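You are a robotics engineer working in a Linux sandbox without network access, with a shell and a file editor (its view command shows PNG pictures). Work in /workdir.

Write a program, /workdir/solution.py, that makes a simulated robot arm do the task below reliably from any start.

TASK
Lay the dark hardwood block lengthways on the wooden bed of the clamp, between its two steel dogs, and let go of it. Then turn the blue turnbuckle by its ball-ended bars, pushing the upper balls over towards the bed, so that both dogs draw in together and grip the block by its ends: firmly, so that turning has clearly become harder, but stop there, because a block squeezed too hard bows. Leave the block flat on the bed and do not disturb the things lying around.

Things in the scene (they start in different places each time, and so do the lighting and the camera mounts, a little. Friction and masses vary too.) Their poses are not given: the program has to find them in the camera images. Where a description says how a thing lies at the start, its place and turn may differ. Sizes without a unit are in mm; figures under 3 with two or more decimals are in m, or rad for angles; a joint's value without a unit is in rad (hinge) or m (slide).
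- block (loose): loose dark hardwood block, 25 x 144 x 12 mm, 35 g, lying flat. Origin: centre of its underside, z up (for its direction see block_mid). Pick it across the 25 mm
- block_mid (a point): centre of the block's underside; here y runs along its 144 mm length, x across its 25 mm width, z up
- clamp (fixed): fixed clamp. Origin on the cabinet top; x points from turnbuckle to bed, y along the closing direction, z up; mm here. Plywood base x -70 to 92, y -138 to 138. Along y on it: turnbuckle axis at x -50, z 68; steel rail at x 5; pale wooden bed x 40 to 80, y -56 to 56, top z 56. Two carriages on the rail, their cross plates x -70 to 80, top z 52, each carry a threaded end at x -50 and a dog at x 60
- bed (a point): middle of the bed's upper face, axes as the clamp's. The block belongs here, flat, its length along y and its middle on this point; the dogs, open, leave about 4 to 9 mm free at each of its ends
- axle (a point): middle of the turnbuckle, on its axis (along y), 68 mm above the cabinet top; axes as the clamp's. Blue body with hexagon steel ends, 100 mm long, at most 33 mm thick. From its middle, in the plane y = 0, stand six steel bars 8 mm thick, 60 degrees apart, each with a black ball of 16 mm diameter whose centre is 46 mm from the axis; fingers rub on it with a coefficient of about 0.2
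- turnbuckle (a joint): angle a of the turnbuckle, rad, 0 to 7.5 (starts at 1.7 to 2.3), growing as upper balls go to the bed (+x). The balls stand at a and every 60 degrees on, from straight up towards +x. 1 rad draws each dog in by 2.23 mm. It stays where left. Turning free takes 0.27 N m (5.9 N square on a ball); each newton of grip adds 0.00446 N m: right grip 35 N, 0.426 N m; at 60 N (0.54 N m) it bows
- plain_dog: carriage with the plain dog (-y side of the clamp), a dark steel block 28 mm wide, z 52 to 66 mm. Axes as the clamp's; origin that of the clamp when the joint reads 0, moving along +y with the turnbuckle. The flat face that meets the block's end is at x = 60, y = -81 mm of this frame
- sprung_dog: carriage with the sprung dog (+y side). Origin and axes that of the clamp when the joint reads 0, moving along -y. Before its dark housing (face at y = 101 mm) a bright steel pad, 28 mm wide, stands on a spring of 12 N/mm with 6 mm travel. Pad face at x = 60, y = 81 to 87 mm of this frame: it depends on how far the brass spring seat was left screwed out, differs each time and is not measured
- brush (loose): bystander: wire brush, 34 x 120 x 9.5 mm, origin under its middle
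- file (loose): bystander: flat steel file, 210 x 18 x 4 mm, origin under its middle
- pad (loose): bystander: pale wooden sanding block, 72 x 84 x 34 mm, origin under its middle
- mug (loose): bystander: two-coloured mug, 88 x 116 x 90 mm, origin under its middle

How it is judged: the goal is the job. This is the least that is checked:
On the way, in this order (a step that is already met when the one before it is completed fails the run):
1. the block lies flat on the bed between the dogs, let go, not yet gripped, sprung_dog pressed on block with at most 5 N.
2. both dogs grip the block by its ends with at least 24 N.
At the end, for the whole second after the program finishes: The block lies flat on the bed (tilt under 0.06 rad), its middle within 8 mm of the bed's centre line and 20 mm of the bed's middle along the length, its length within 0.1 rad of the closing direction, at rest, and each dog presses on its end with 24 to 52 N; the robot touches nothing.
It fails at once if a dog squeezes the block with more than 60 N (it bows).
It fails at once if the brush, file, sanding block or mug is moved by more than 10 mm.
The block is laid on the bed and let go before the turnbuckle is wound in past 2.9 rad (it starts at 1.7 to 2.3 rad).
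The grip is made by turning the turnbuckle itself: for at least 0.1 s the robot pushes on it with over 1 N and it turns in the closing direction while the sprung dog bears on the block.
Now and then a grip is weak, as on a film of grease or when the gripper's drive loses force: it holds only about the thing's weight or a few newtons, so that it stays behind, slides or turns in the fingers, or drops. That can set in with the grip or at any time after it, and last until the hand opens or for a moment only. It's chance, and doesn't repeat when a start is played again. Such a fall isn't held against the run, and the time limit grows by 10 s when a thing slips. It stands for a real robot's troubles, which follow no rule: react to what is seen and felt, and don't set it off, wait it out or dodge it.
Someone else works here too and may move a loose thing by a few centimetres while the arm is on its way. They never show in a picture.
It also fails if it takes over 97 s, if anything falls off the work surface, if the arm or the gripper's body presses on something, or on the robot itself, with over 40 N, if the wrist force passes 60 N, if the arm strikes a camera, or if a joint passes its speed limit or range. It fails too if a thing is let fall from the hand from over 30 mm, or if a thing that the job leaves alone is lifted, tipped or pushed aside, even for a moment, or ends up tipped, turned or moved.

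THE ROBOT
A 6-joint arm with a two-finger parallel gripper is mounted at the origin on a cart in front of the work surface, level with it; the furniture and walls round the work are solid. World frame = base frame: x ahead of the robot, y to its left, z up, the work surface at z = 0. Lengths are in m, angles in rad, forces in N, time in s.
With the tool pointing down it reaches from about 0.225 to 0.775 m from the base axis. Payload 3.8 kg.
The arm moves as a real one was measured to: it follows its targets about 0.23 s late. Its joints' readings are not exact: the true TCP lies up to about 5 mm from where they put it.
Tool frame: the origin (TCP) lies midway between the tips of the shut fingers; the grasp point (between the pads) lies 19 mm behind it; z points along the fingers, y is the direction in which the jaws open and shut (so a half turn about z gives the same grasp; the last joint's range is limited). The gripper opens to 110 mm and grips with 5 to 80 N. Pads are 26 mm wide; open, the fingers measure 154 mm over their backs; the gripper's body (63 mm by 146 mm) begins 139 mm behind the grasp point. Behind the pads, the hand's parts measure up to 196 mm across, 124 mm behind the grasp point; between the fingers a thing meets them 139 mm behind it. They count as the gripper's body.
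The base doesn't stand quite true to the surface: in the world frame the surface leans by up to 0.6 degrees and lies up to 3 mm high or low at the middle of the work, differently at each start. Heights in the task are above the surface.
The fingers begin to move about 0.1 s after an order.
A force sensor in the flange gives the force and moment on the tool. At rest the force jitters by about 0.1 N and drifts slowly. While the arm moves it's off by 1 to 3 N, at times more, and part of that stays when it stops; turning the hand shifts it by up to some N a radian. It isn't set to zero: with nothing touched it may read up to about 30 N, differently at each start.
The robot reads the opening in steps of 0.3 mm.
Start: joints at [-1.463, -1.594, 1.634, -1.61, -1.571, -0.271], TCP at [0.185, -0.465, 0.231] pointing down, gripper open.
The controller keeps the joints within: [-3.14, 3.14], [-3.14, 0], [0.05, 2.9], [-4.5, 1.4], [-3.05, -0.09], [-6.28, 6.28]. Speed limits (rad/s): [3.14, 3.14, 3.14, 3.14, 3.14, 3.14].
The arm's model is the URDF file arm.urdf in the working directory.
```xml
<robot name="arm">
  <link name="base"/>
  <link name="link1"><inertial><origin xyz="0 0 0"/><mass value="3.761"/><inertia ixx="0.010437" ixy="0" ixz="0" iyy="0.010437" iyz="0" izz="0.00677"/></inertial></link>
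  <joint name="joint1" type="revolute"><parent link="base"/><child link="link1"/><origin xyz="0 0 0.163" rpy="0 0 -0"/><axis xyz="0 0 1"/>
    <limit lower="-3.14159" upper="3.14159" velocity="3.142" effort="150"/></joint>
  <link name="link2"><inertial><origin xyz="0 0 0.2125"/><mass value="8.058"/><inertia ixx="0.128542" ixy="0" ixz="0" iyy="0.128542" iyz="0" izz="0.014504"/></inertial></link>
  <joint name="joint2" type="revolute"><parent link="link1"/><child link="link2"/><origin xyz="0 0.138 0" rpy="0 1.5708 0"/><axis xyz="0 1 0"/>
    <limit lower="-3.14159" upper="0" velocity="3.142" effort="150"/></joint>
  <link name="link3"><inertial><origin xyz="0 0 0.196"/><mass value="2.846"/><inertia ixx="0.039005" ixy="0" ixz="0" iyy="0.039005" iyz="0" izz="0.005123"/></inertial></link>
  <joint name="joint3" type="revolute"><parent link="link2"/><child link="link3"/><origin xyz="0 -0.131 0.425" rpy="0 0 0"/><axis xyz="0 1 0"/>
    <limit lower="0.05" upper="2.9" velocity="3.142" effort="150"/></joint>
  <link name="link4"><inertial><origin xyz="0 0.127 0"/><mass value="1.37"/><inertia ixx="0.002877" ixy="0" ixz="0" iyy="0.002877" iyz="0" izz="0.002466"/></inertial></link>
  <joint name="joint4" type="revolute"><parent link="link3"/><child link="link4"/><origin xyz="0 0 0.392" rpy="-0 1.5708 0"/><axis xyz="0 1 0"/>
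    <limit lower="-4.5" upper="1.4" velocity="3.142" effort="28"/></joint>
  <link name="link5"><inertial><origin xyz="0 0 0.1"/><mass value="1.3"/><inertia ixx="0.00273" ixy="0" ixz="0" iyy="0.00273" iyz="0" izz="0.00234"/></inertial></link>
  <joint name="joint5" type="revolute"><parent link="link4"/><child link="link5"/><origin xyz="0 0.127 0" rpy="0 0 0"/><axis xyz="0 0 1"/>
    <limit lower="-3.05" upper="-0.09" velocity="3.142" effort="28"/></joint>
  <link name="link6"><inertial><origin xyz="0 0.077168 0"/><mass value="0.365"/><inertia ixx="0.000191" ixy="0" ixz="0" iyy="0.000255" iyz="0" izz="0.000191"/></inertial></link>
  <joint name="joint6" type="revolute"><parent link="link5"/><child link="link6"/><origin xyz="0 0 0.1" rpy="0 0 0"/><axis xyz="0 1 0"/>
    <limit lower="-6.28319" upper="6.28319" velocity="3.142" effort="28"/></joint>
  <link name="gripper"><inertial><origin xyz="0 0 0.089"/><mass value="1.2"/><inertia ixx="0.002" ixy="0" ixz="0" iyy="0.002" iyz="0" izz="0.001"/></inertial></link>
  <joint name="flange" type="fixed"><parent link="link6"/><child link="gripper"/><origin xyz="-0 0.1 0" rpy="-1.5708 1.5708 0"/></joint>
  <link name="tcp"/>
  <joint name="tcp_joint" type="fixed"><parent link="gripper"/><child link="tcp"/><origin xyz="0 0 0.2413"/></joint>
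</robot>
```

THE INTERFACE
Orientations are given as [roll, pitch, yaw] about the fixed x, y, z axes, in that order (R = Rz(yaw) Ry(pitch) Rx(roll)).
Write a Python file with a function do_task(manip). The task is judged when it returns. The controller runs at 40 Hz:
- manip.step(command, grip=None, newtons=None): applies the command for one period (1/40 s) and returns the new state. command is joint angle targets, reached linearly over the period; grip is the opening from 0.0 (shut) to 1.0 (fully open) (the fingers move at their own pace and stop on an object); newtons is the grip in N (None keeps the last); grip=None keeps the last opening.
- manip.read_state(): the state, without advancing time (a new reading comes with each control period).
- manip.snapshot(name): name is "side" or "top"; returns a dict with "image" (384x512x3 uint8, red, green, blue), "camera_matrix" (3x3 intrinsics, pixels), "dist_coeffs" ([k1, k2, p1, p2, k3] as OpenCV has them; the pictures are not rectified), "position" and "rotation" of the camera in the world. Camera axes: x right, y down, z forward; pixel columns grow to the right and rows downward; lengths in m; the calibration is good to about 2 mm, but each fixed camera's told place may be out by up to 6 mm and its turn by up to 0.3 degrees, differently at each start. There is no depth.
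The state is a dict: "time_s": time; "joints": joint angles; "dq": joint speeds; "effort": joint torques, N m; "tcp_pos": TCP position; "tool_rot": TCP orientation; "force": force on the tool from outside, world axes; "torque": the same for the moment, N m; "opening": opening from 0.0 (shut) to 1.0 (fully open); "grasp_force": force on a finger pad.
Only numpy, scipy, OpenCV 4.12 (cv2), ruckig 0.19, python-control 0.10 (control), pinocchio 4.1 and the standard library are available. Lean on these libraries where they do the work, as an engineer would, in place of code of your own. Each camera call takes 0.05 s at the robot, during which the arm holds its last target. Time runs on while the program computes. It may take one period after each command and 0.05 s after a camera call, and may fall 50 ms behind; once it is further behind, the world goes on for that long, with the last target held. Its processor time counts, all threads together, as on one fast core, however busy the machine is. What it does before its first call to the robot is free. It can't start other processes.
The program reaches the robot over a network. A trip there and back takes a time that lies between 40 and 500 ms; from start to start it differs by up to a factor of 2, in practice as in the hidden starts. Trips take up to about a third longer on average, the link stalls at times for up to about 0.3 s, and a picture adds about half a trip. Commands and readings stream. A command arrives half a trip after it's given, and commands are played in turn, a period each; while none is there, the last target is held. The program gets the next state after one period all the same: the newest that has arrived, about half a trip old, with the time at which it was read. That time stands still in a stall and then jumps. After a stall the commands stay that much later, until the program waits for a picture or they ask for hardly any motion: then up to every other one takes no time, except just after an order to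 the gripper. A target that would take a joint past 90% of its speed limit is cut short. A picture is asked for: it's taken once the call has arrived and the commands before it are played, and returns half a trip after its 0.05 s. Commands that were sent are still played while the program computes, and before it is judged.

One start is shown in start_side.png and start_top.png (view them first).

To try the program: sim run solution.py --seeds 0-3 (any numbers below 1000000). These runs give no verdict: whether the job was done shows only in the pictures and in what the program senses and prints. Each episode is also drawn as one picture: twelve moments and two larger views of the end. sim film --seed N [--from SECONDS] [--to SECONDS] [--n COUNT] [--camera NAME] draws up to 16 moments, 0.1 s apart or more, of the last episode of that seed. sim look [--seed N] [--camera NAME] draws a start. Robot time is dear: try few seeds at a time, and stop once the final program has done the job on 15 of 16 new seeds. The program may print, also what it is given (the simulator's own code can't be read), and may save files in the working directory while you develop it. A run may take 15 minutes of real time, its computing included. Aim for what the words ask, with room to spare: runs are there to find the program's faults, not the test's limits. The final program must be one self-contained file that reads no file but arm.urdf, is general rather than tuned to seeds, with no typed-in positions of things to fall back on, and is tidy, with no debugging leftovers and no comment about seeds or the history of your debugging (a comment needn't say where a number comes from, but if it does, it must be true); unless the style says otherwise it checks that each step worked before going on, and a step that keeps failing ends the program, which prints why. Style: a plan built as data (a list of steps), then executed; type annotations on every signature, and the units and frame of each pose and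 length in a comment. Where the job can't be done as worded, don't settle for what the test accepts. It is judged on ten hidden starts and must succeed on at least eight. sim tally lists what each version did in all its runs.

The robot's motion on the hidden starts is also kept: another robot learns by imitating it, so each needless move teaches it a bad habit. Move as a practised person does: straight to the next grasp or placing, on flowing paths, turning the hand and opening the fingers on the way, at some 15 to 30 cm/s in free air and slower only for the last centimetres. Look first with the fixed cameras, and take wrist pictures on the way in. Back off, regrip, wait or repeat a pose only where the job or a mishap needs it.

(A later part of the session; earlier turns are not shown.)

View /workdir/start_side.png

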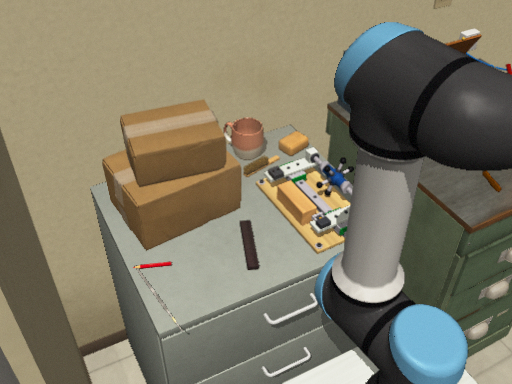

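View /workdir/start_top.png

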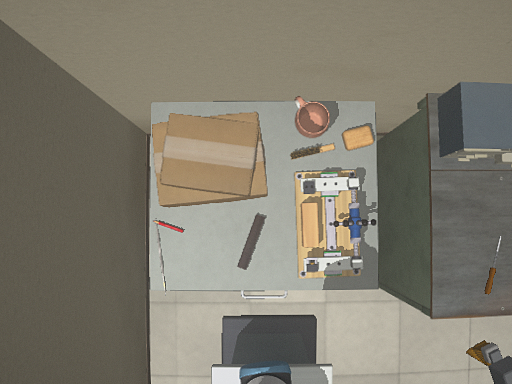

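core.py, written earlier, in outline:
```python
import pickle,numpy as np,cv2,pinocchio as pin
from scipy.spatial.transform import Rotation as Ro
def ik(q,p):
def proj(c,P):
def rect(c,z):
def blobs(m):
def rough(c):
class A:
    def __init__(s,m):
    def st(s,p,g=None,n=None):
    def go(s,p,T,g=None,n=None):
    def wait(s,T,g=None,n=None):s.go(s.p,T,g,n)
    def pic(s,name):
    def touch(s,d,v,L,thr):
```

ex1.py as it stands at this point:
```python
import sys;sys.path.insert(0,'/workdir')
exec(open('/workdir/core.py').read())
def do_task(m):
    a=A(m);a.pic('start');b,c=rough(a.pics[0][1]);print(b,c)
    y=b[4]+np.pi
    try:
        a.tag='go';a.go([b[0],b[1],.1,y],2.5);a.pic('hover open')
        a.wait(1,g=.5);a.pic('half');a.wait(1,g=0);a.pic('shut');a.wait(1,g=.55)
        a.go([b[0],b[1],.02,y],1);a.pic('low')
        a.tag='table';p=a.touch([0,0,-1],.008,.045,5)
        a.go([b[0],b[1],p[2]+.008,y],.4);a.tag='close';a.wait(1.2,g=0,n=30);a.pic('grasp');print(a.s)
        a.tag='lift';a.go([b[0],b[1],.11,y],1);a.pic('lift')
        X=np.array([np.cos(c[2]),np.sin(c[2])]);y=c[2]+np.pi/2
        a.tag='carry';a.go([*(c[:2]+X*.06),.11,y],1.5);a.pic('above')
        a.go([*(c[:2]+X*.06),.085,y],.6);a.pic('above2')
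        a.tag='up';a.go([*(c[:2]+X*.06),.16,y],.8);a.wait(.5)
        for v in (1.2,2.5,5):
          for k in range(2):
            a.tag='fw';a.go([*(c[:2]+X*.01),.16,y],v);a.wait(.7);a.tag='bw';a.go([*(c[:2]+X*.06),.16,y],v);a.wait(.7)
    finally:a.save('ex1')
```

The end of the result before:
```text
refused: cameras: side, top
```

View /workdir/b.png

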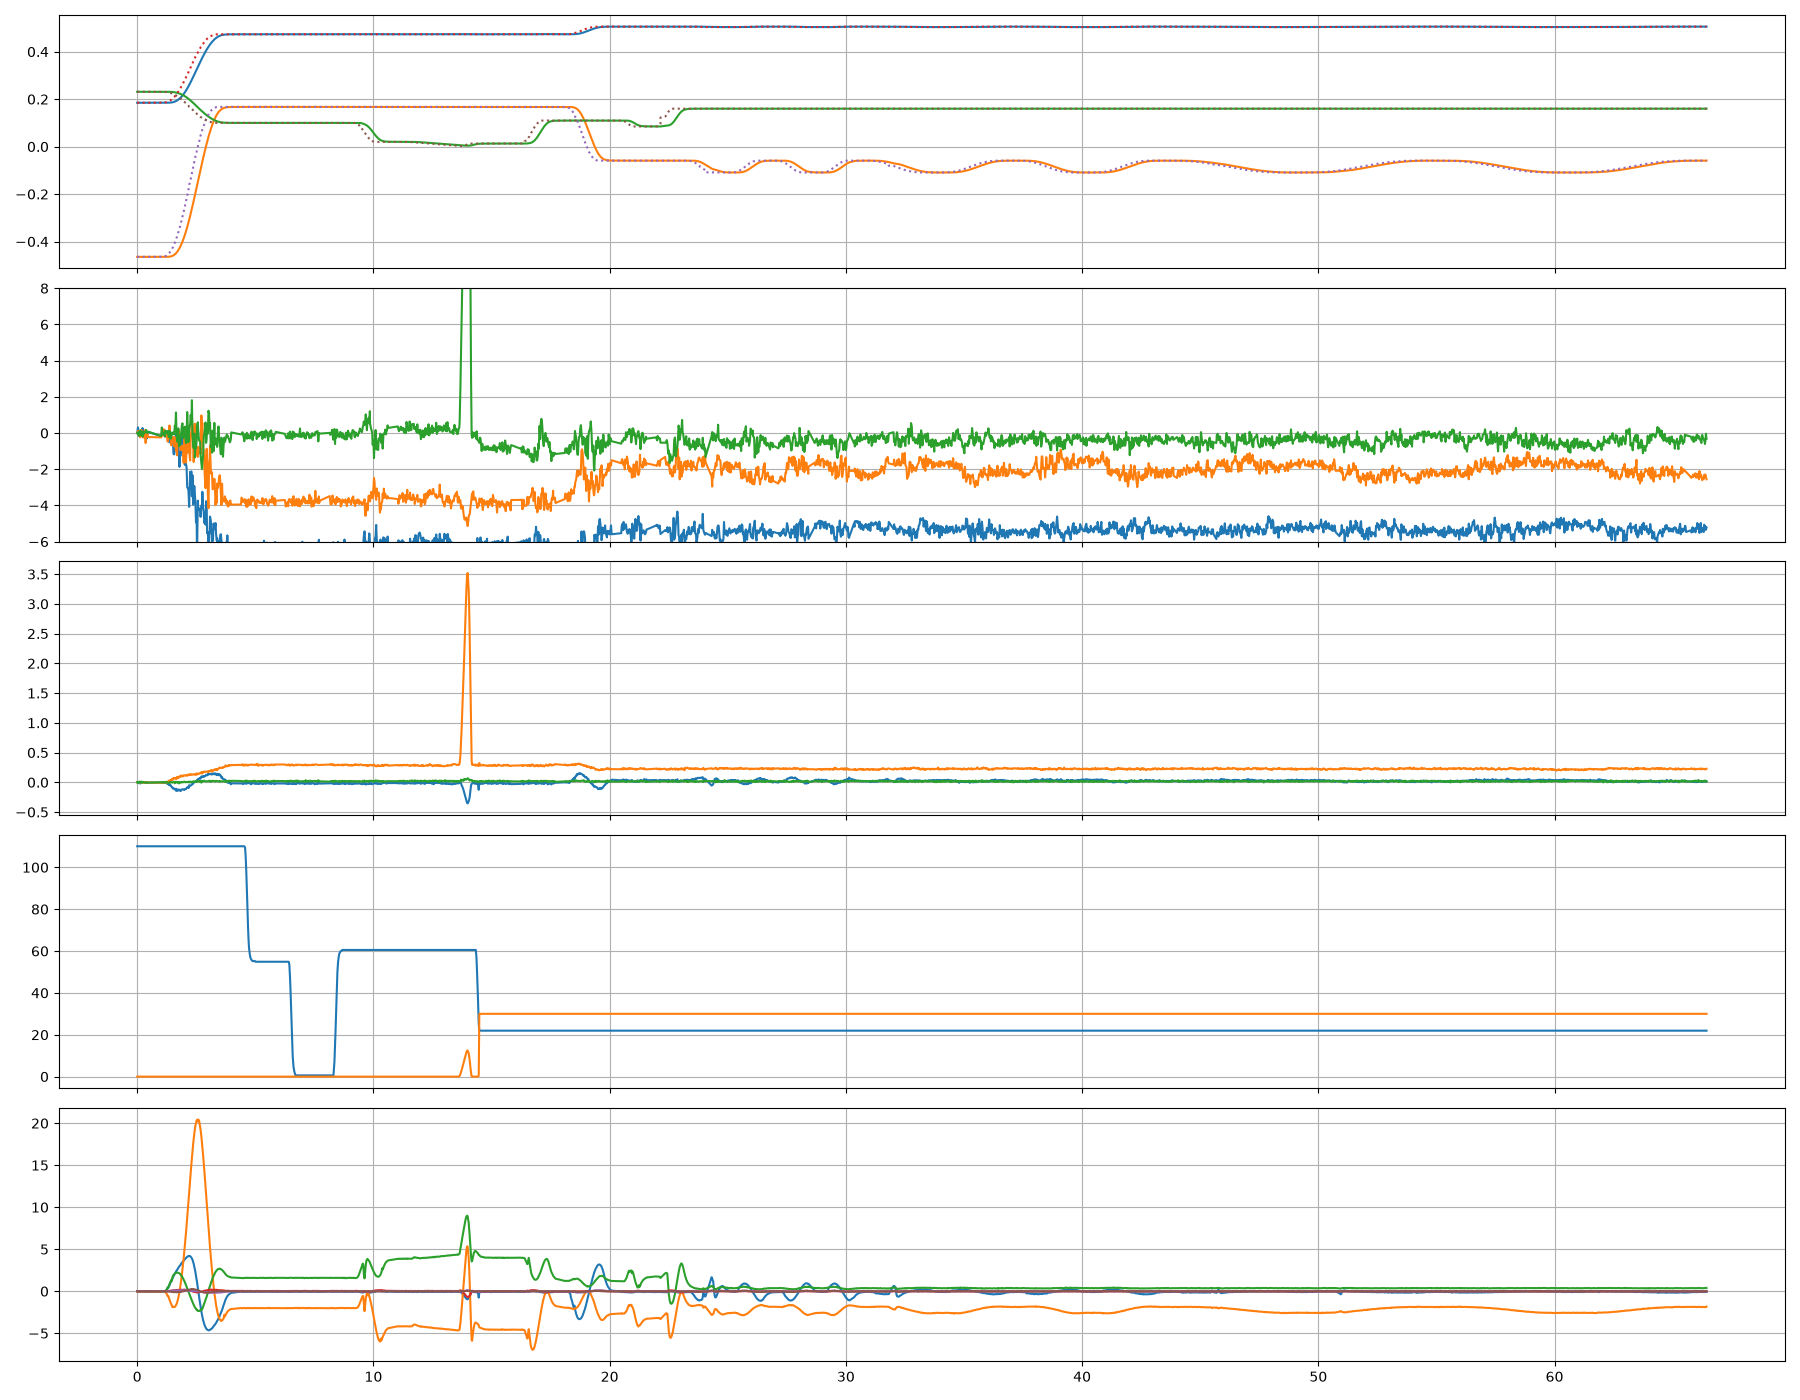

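```bash
cd /workdir; cat > z.py <<'E'
from core import *
import glob,matplotlib.pyplot as plt
fs=sorted(glob.glob('data/c*'))
f,ax=plt.subplots(2,3,figsize=(18,16))
for a,fn in zip(ax.flat,fs):
    c=pickle.load(open(fn,'rb'))['top'];b,k=rough(c)
    u=proj(c,np.array([k[0],k[1],.03])).astype(int)
    a.imshow(c['image'],interpolation='nearest');a.set_xlim(u[0]-45,u[0]+45);a.set_ylim(u[1]+70,u[1]-60)
plt.tight_layout();plt.savefig('a.png')
E
python z.py
```

View /workdir/a.png

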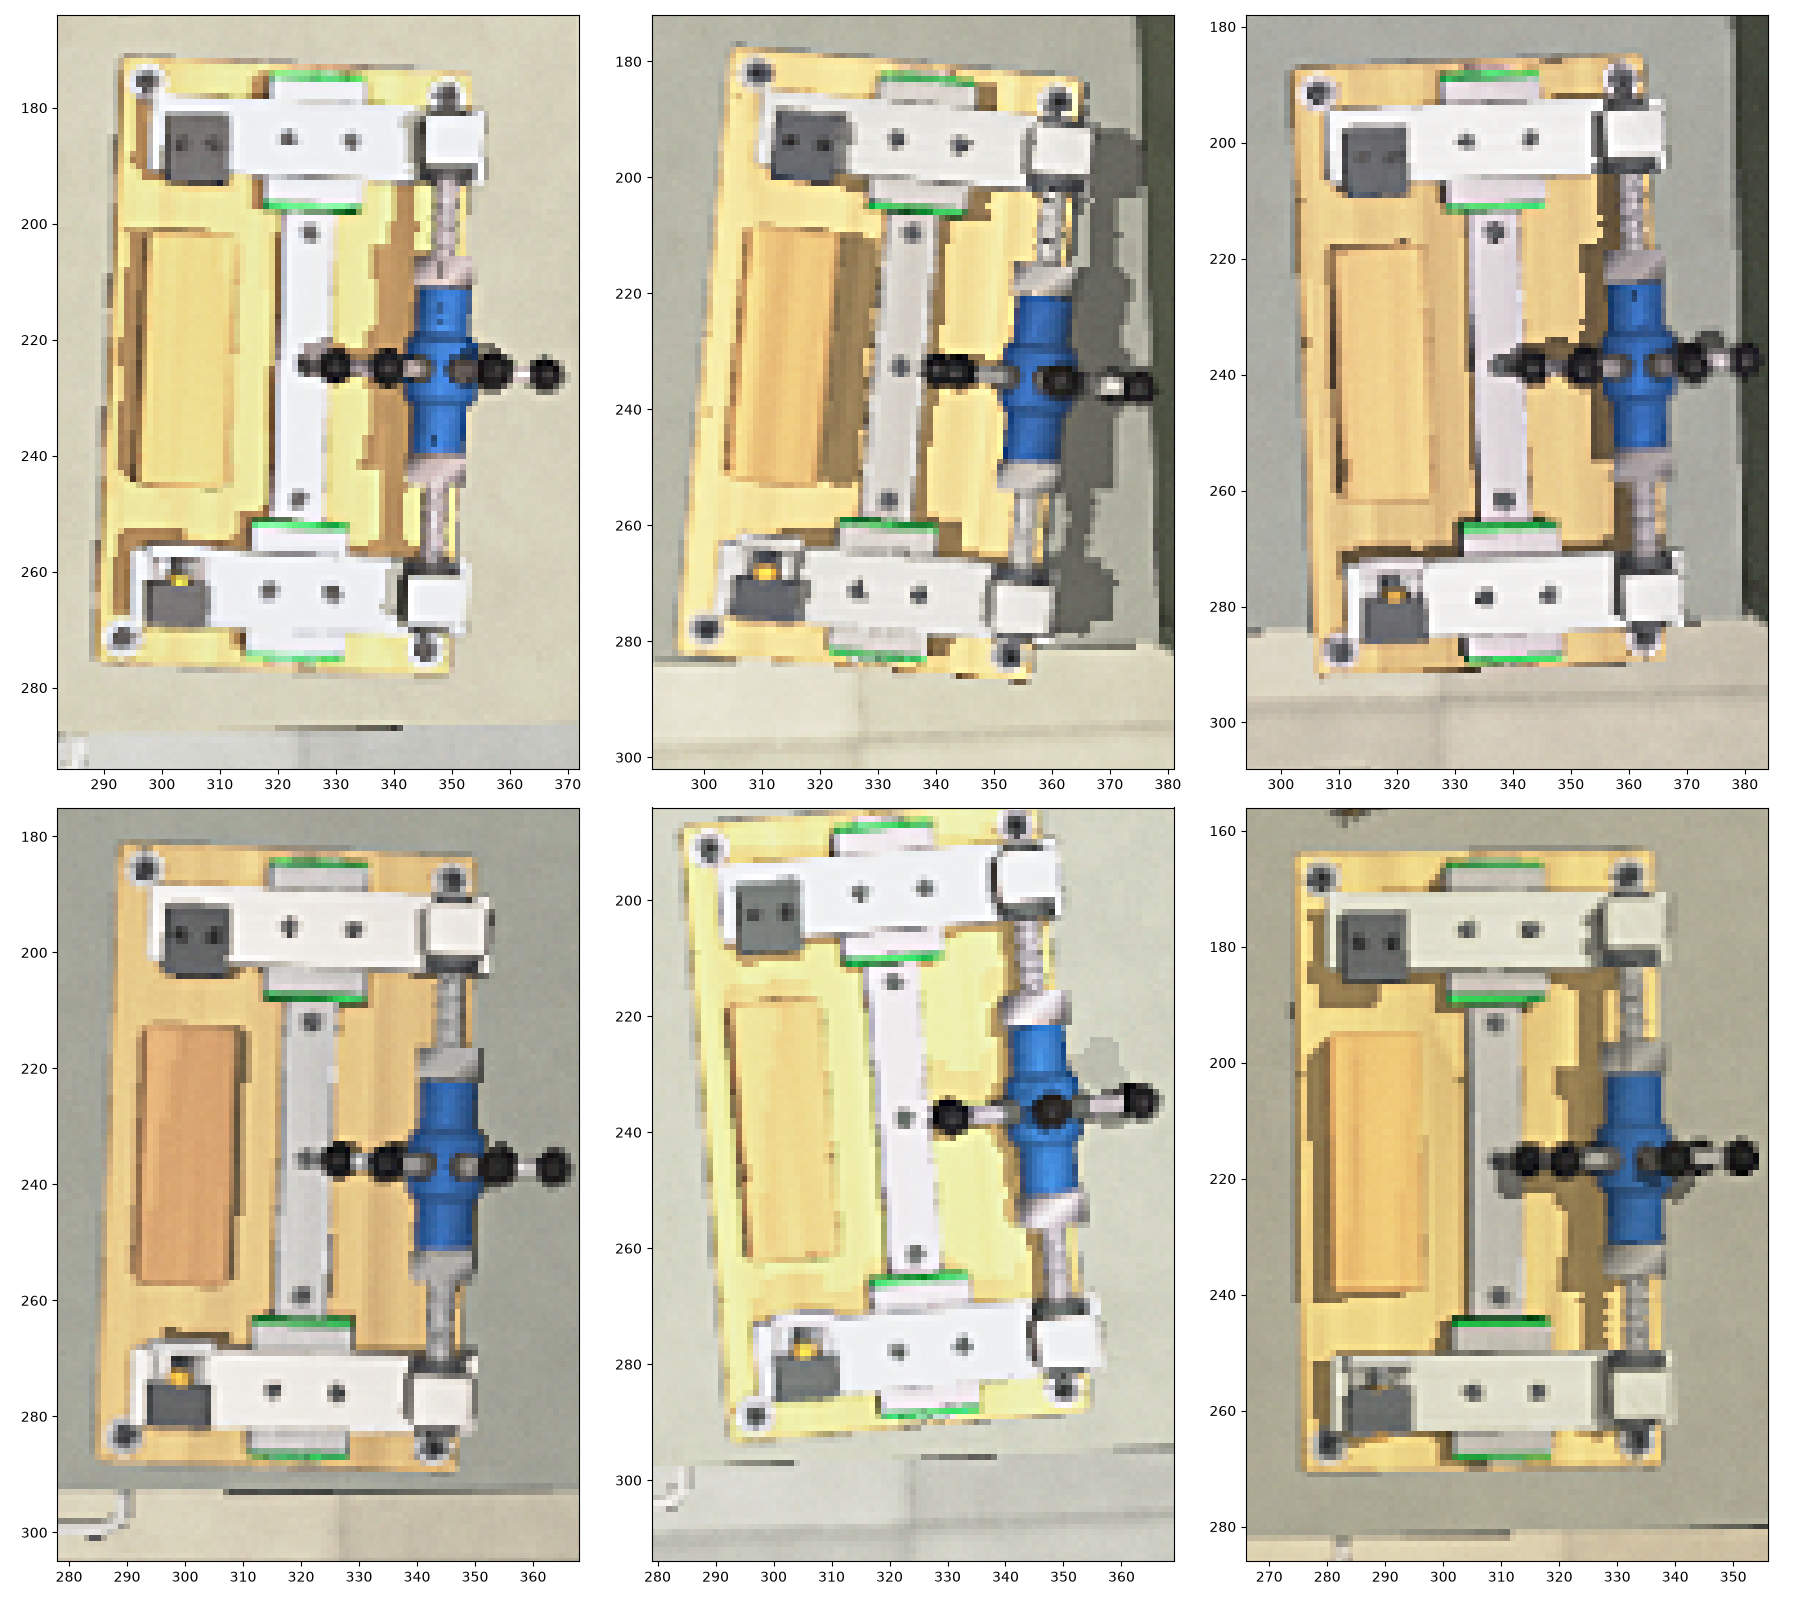

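```bash
cd /workdir; cat > z2.py <<'E'
from core import *
import glob
from scipy.optimize import least_squares,minimize
from scipy.ndimage import map_coordinates as mc,gaussian_filter as gf
def W(k,P):
    c,s=np.cos(k[2]),np.sin(k[2]);P=np.array(P,float)
    return np.c_[k[0]+c*P[:,0]-s*P[:,1],k[1]+s*P[:,0]+c*P[:,1],P[:,2]]
def L(p):
    yh,dx,yr,zr,x1,x2,yb,zb=p
    return np.array([[5+i*dx,j*yh,52] for i in(-1,1) for j in(-1,1)]+[[5,j*yr,zr] for j in(-1,1)]+[[x,j*yb,zb] for x in(x1,x2) for j in(-1,1)])/1e3
p0=[99,14,60,28,80,-58,126,15];obs=[]
for fn in sorted(glob.glob('data/c*')):
    c=pickle.load(open(fn,'rb'))['top'];b,k=rough(c);g=c['image'].astype(float).mean(2);r=gf(g,2.)-gf(g,.9)
    sc=lambda k:-np.minimum(mc(r,proj(c,W(k,L(p0)))[:,::-1].T,order=1),30).sum()
    k=min(([k[0]+dx,k[1]+dy,k[2]+da] for dx in np.arange(-.03,.03,.002) for dy in np.arange(-.01,.01,.002) for da in(-.02,0,.02)),key=sc)
    u=proj(c,W(k,L(p0)))
    u=np.array([minimize(lambda v:-mc(r,v[::-1,None],order=3)[0],v,method='Nelder-Mead',options=dict(initial_simplex=v+np.array([[0,0],[.5,0],[0,.5]]),xatol=.02,fatol=1)).x for v in u]);obs.append((c,k,u))
def res(x):
    o=[]
    for i,(c,k,u) in enumerate(obs):
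        k=x[8+4*i:12+4*i];p=x[:8].copy();p[0]+=k[3];o+=[(proj(c,W(k,L(p)))-u).ravel(),[k[3]*.1]]
    return np.concatenate(o)
s=least_squares(res,np.r_[p0,np.concatenate([[*o[1],0] for o in obs])],loss='soft_l1',f_scale=.3)
np.set_printoptions(precision=3,suppress=True,linewidth=200);print(s.x[:8],s.x[8:].reshape(-1,4),s.fun.reshape(6,-1).round(1),np.sqrt(np.diag(np.linalg.inv(s.jac.T@s.jac)))[:8]*.2,sep='\n')
import matplotlib.pyplot as plt
f,ax=plt.subplots(2,3,figsize=(18,14))
for i,(a,(c,k,u)) in enumerate(zip(ax.flat,obs)):
    X,Y=np.meshgrid(np.arange(30,90,.25),np.arange(40,120,.25));k=s.x[8+4*i:11+4*i]
    o=[]
    for sg in(1,-1):
      u=proj(c,W(k,np.c_[X.ravel(),sg*Y.ravel(),0*X.ravel()+66]/1e3)).reshape(*X.shape,2).astype('f4');o.append(cv2.remap(c['image'],u[...,0],u[...,1],cv2.INTER_CUBIC))
    a.imshow(np.hstack(o),extent=(30,150,120,40));a.grid()
plt.tight_layout();plt.savefig('a.png')
E
python z2.py
cat > ex2.py <<'E'
exec(open('/workdir/core.py').read())
def do_task(m):
    a=A(m)
    a.go([.38,-.1,.45,3.],2);a.go([.14,.30,.52,np.pi-.35],2.5,g=.4);a.pic('a')
    a.go([.14,.30,.52,np.pi-.35+np.pi/2],1.5,g=1);a.pic('b');a.wait(.5,g=0);a.pic('c');a.go([.14,.30,.52,np.pi-.35],1.5);a.pic('d');a.save('ex2')
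E
sim run ex2.py --seeds 1; python -c "
import pickle,cv2,numpy as np
from core import *
l,p=pickle.load(open('data/ex2.pkl','rb'))
o=[]
for n,t,s,st in p:
    Y,Z=np.meshgrid(np.arange(.1,-.1,-.0004),np.arange(.2,-.04,-.0004));e=np.array([np.sin(.35),np.cos(.35),0])
    u=proj(s,st['tcp_pos']+Y[...,None]*e+Z[...,None]*[0,0,1]).astype('f4');I=cv2.remap(s['image'],u[...,0],u[...,1],cv2.INTER_CUBIC);I[::25,::5]=255;I[::5,::25]=255;o.append(I)
cv2.imwrite('b.png',np.vstack([np.hstack(o[:2]),np.hstack(o[2:])])[...,::-1])"
```

View /workdir/a.png

View /workdir/b.png

```text
[ 99.665  14.009  59.637  26.542  80.193 -57.622 125.865  15.123]
[[ 0.515 -0.144  1.502 -0.262]
 [ 0.486 -0.164  1.446 -0.159]
 [ 0.471 -0.175  1.596  0.341]
 [ 0.503 -0.119  1.535  0.675]
 [ 0.498 -0.14   1.618 -0.545]
 [ 0.515 -0.104  1.565 -0.042]]
[[-0.   0.1 -0.   0.1  0.  -0.  -0.1 -0.  -0.1 -0.1 -0.1  0.1  0.1 -0.1 -0.   0.1  0.1 -0.   0.3 -0.  -0. ]
 [-0.1 -0.   0.1  0.1 -0.  -0.  -0.2 -0.1  0.2  0.   0.1 -0.1 -0.   0.2 -0.  -0.  -0.   0.3 -0.  -0.3 -0. ]
 [-0.1 -0.1  0.  -0.1  0.1 -0.1  0.1 -0.  -0.2 -0.1  0.2 -0.   0.2 -0.1 -0.2  0.  -0.2  0.2  0.2  0.7  0. ]
 [-0.  -0.   0.1 -0.1  0.   0.  -0.1  0.1  0.1  0.1  0.  -0.2  0.1 -0.1 -0.   0.1 -0.1  0.3 -0.  -0.4  0.1]
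 [-0.   0.  -0.1  0.1  0.2  0.1  0.   0.  -0.1  0.   0.   0.1 -0.  -0.1 -0.  -0.   0.  -0.1  0.  -0.4 -0.1]
 [ 0.3 -0.1  0.  -0.1 -0.   0.1  0.   0.1 -0.1 -0.  -0.1 -0.  -0.1 -0.2  0.1  0.3  0.1 -0.1 -0.2  0.1 -0. ]]
[0.834 0.11  0.173 1.665 0.415 0.981 0.542 5.885]
seed 1: ran (12.82 s)
  peaks (forces smoothed over 0.04 s; joint_speed as a share of its limit): {'wrist_N': 1.38, 'joint_speed': 0.59}
seed 1 drawn, picture: /workdir/pics/film_8_1.png
1 run
```

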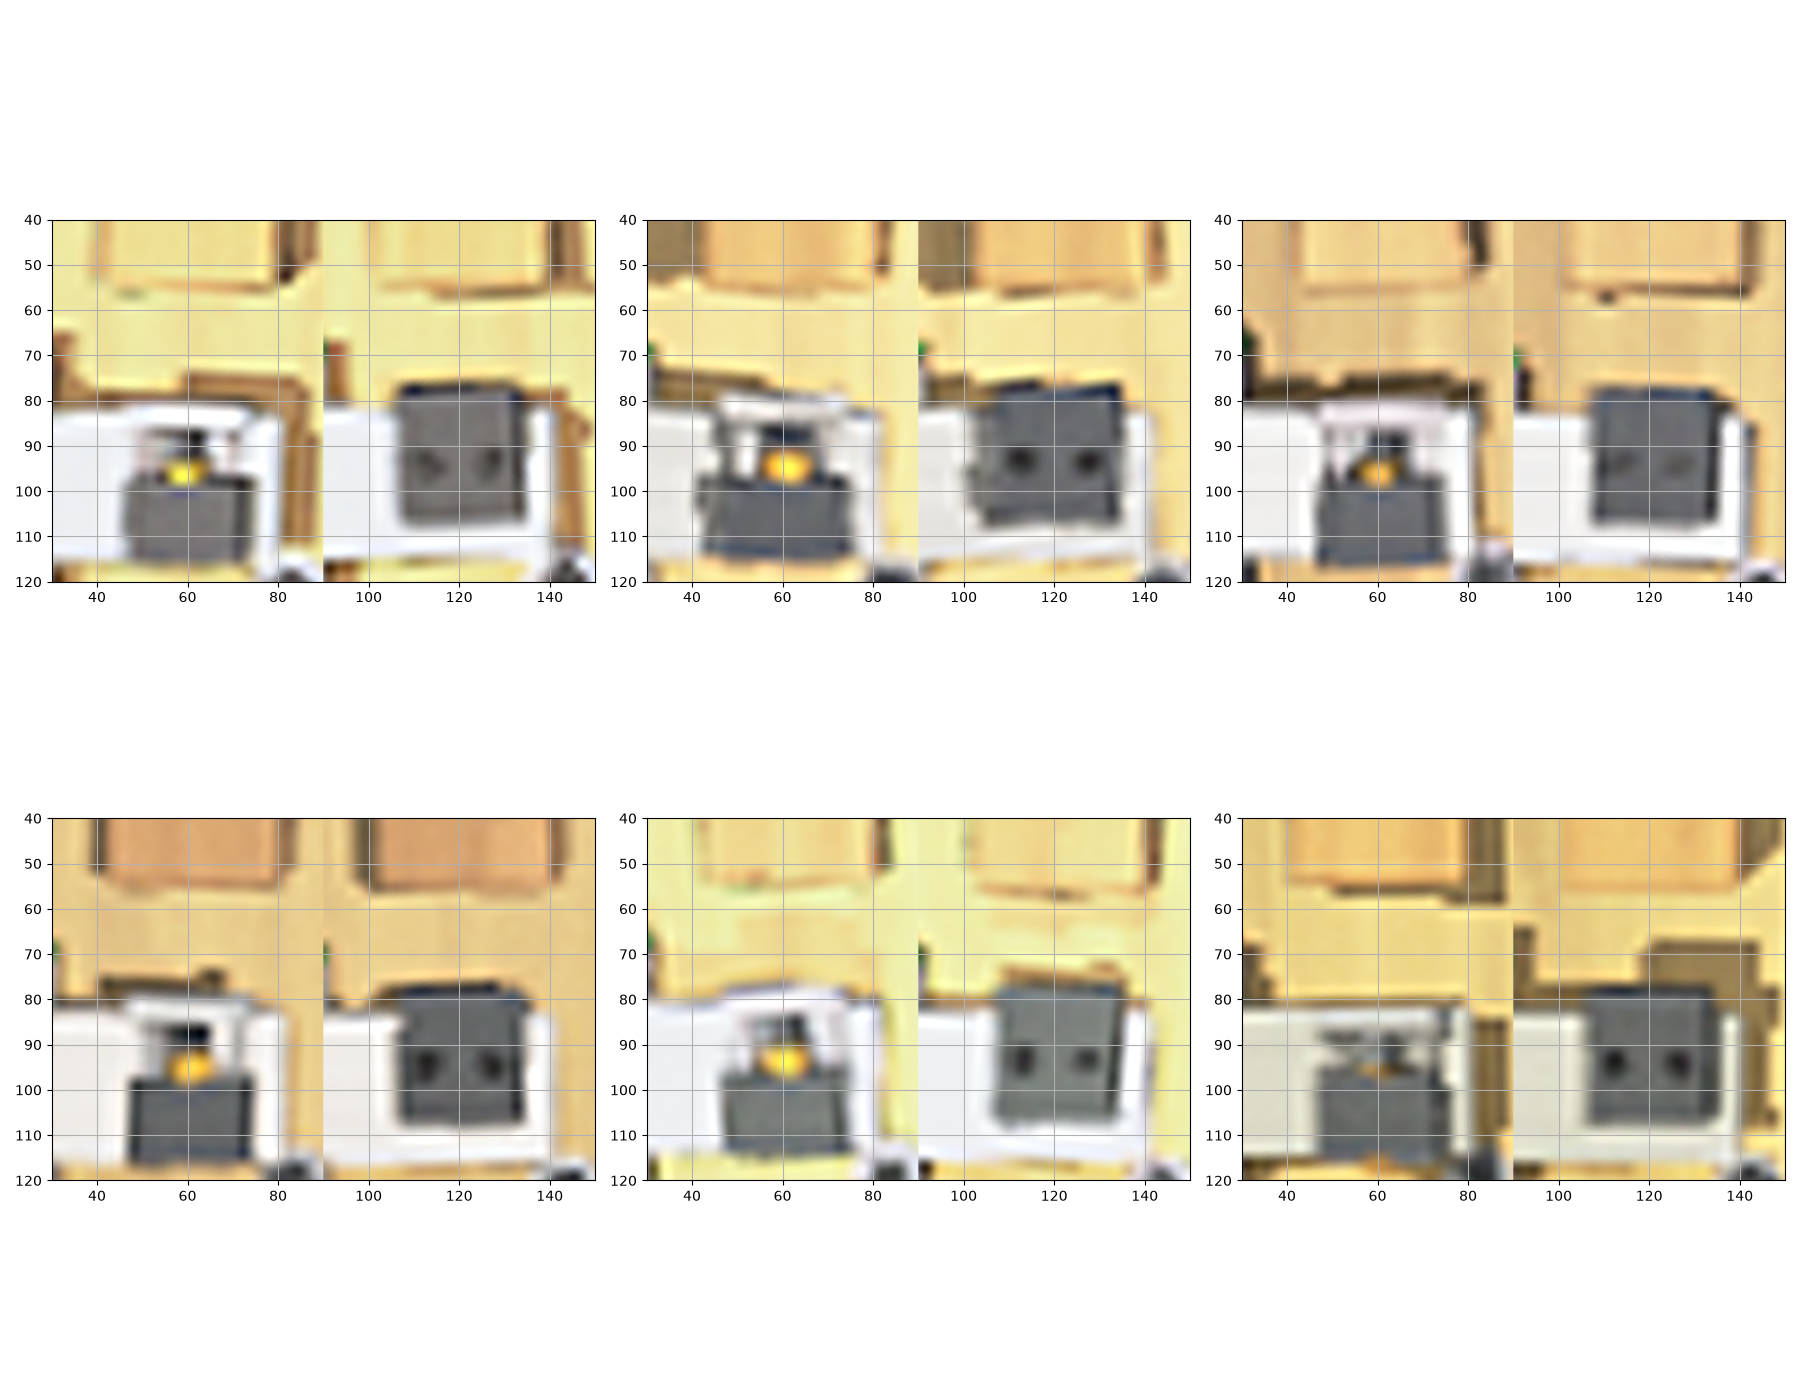

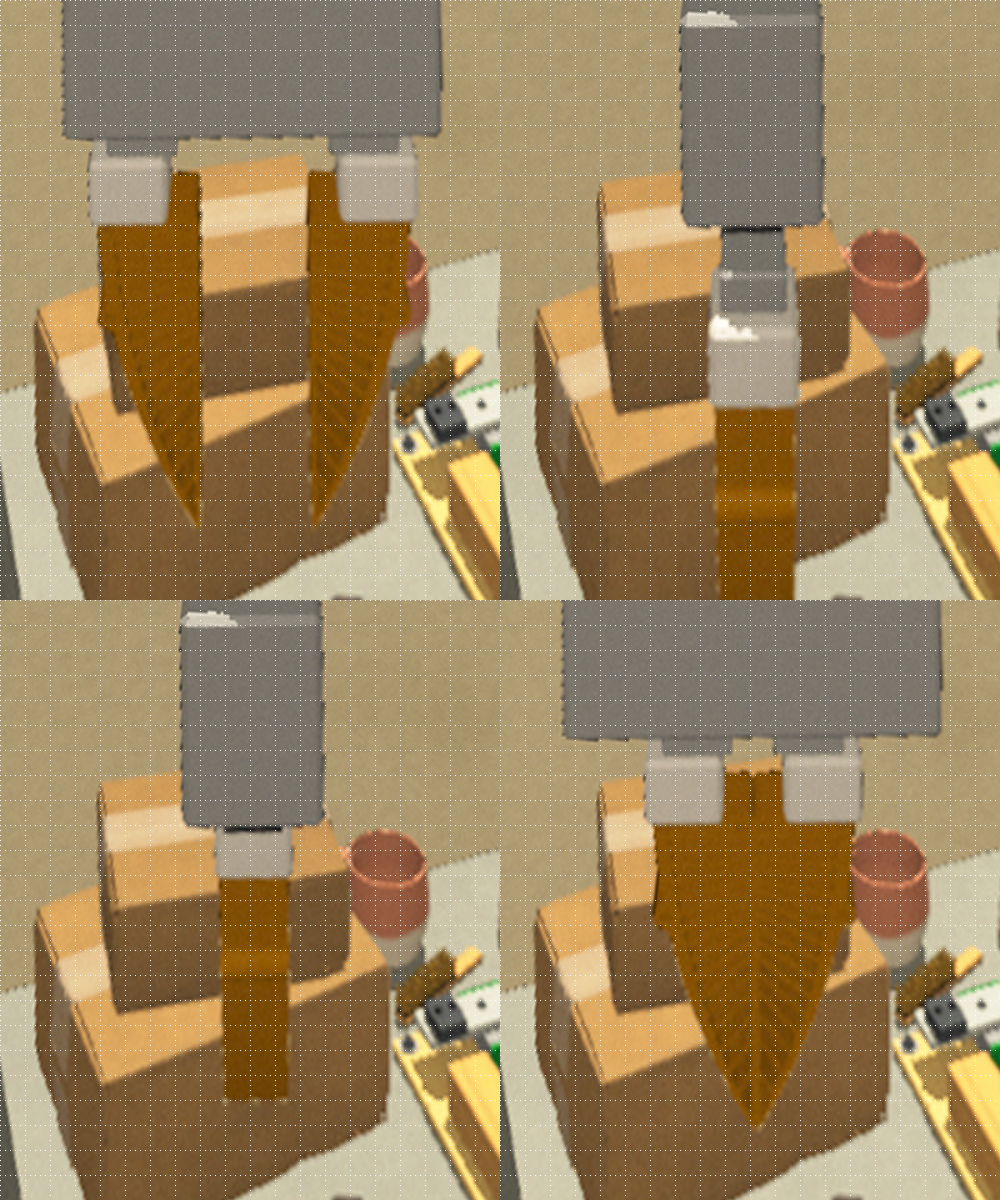

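```bash
cd /workdir; cat > z3.py <<'E'
from core import *
import glob,matplotlib.pyplot as plt
l,p=pickle.load(open('data/ex1.pkl','rb'))
c=[pickle.load(open(f,'rb')) for f in sorted(glob.glob('data/c*'))]
ims=[c[0]['top'],c[1]['top'],c[4]['top'],c[0]['side'],p[1][1],p[2][2],p[8][1],p[8][2],c[5]['side']]
def B(I):
    r,g,b=I.astype('f4').transpose(2,0,1);L=(r+g+b)/3
    return ((r-g)-.7*abs(g-b))/(L+15)*(L<130)
f,ax=plt.subplots(3,3,figsize=(19,15))
for a,i in zip(ax.flat,ims):a.imshow(B(i['image'])[140:300,180:380],vmin=-.1,vmax=.4,cmap='turbo')
plt.tight_layout();plt.savefig('a.png')
np.set_printoptions(linewidth=250)
for k in range(3):print(p[8][1]['image'][200:222,302:306,k].mean(1).round())
for n,t,s,st in p[1:]:
    I=t['image'].astype(int);m=((I[...,2]-I[...,0]>.2*I[...,2])&(I[...,1]>.72*I[...,2])&(I[...,2]>70)).astype('u1')
    N,lab,S,C=cv2.connectedComponentsWithStats(m);u=proj(t,st['tcp_pos']+[0,0,.41]);k=np.argmin(np.linalg.norm(C-u,axis=1))
    print(n,st['tcp_pos'].round(3),u.round(1),C[k].round(1),S[k],I[int(u[1]),int(u[0])])
E
python z3.py
```

View /workdir/a.png

```text
[109. 105. 108. 110.  68. 255. 199.  93.  77.  84.  81.  84.  88.  86.  86.  84.  82.  85.  80.  92.  77.  86.]
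[111. 107. 109. 112.  66. 224. 164.  78.  65.  69.  68.  71.  74.  73.  73.  72.  68.  72.  84. 110. 104. 117.]
[112. 107. 110. 115.  62. 151. 118.  69.  66.  67.  65.  66.  69.  70.  68.  68.  64.  67.  90. 118. 117. 134.]
hover open [0.473 0.167 0.1  ] [183.  258.7] [187.2 253.7] [ 165  231   45   46 1635] [158 210 226]
half [0.473 0.167 0.1  ] [183.  258.7] [187.1 253.7] [ 165  231   45   46 1635] [158 211 227]
shut [0.473 0.167 0.1  ] [183.  258.7] [187.1 253.7] [ 165  231   45   46 1636] [160 210 227]
low [0.473 0.167 0.02 ] [189.6 256. ] [193.1 251.7] [ 173  231   42   42 1380] [158 210 227]
grasp [0.473 0.167 0.013] [190.1 255.8] [193.7 251.5] [ 174  231   41   42 1362] [158 208 226]
lift [0.473 0.167 0.11 ] [182.1 259. ] [186.4 254. ] [ 164  231   46   47 1679] [160 212 227]
above [ 0.506 -0.059  0.11 ] [321.  239.8] [318.7 236.6] [ 296  214   46   46 1643] [151 201 222]
above2 [ 0.506 -0.059  0.085] [319.4 239.4] [317.3 236.4] [ 295  215   45   44 1557] [150 201 221]
```

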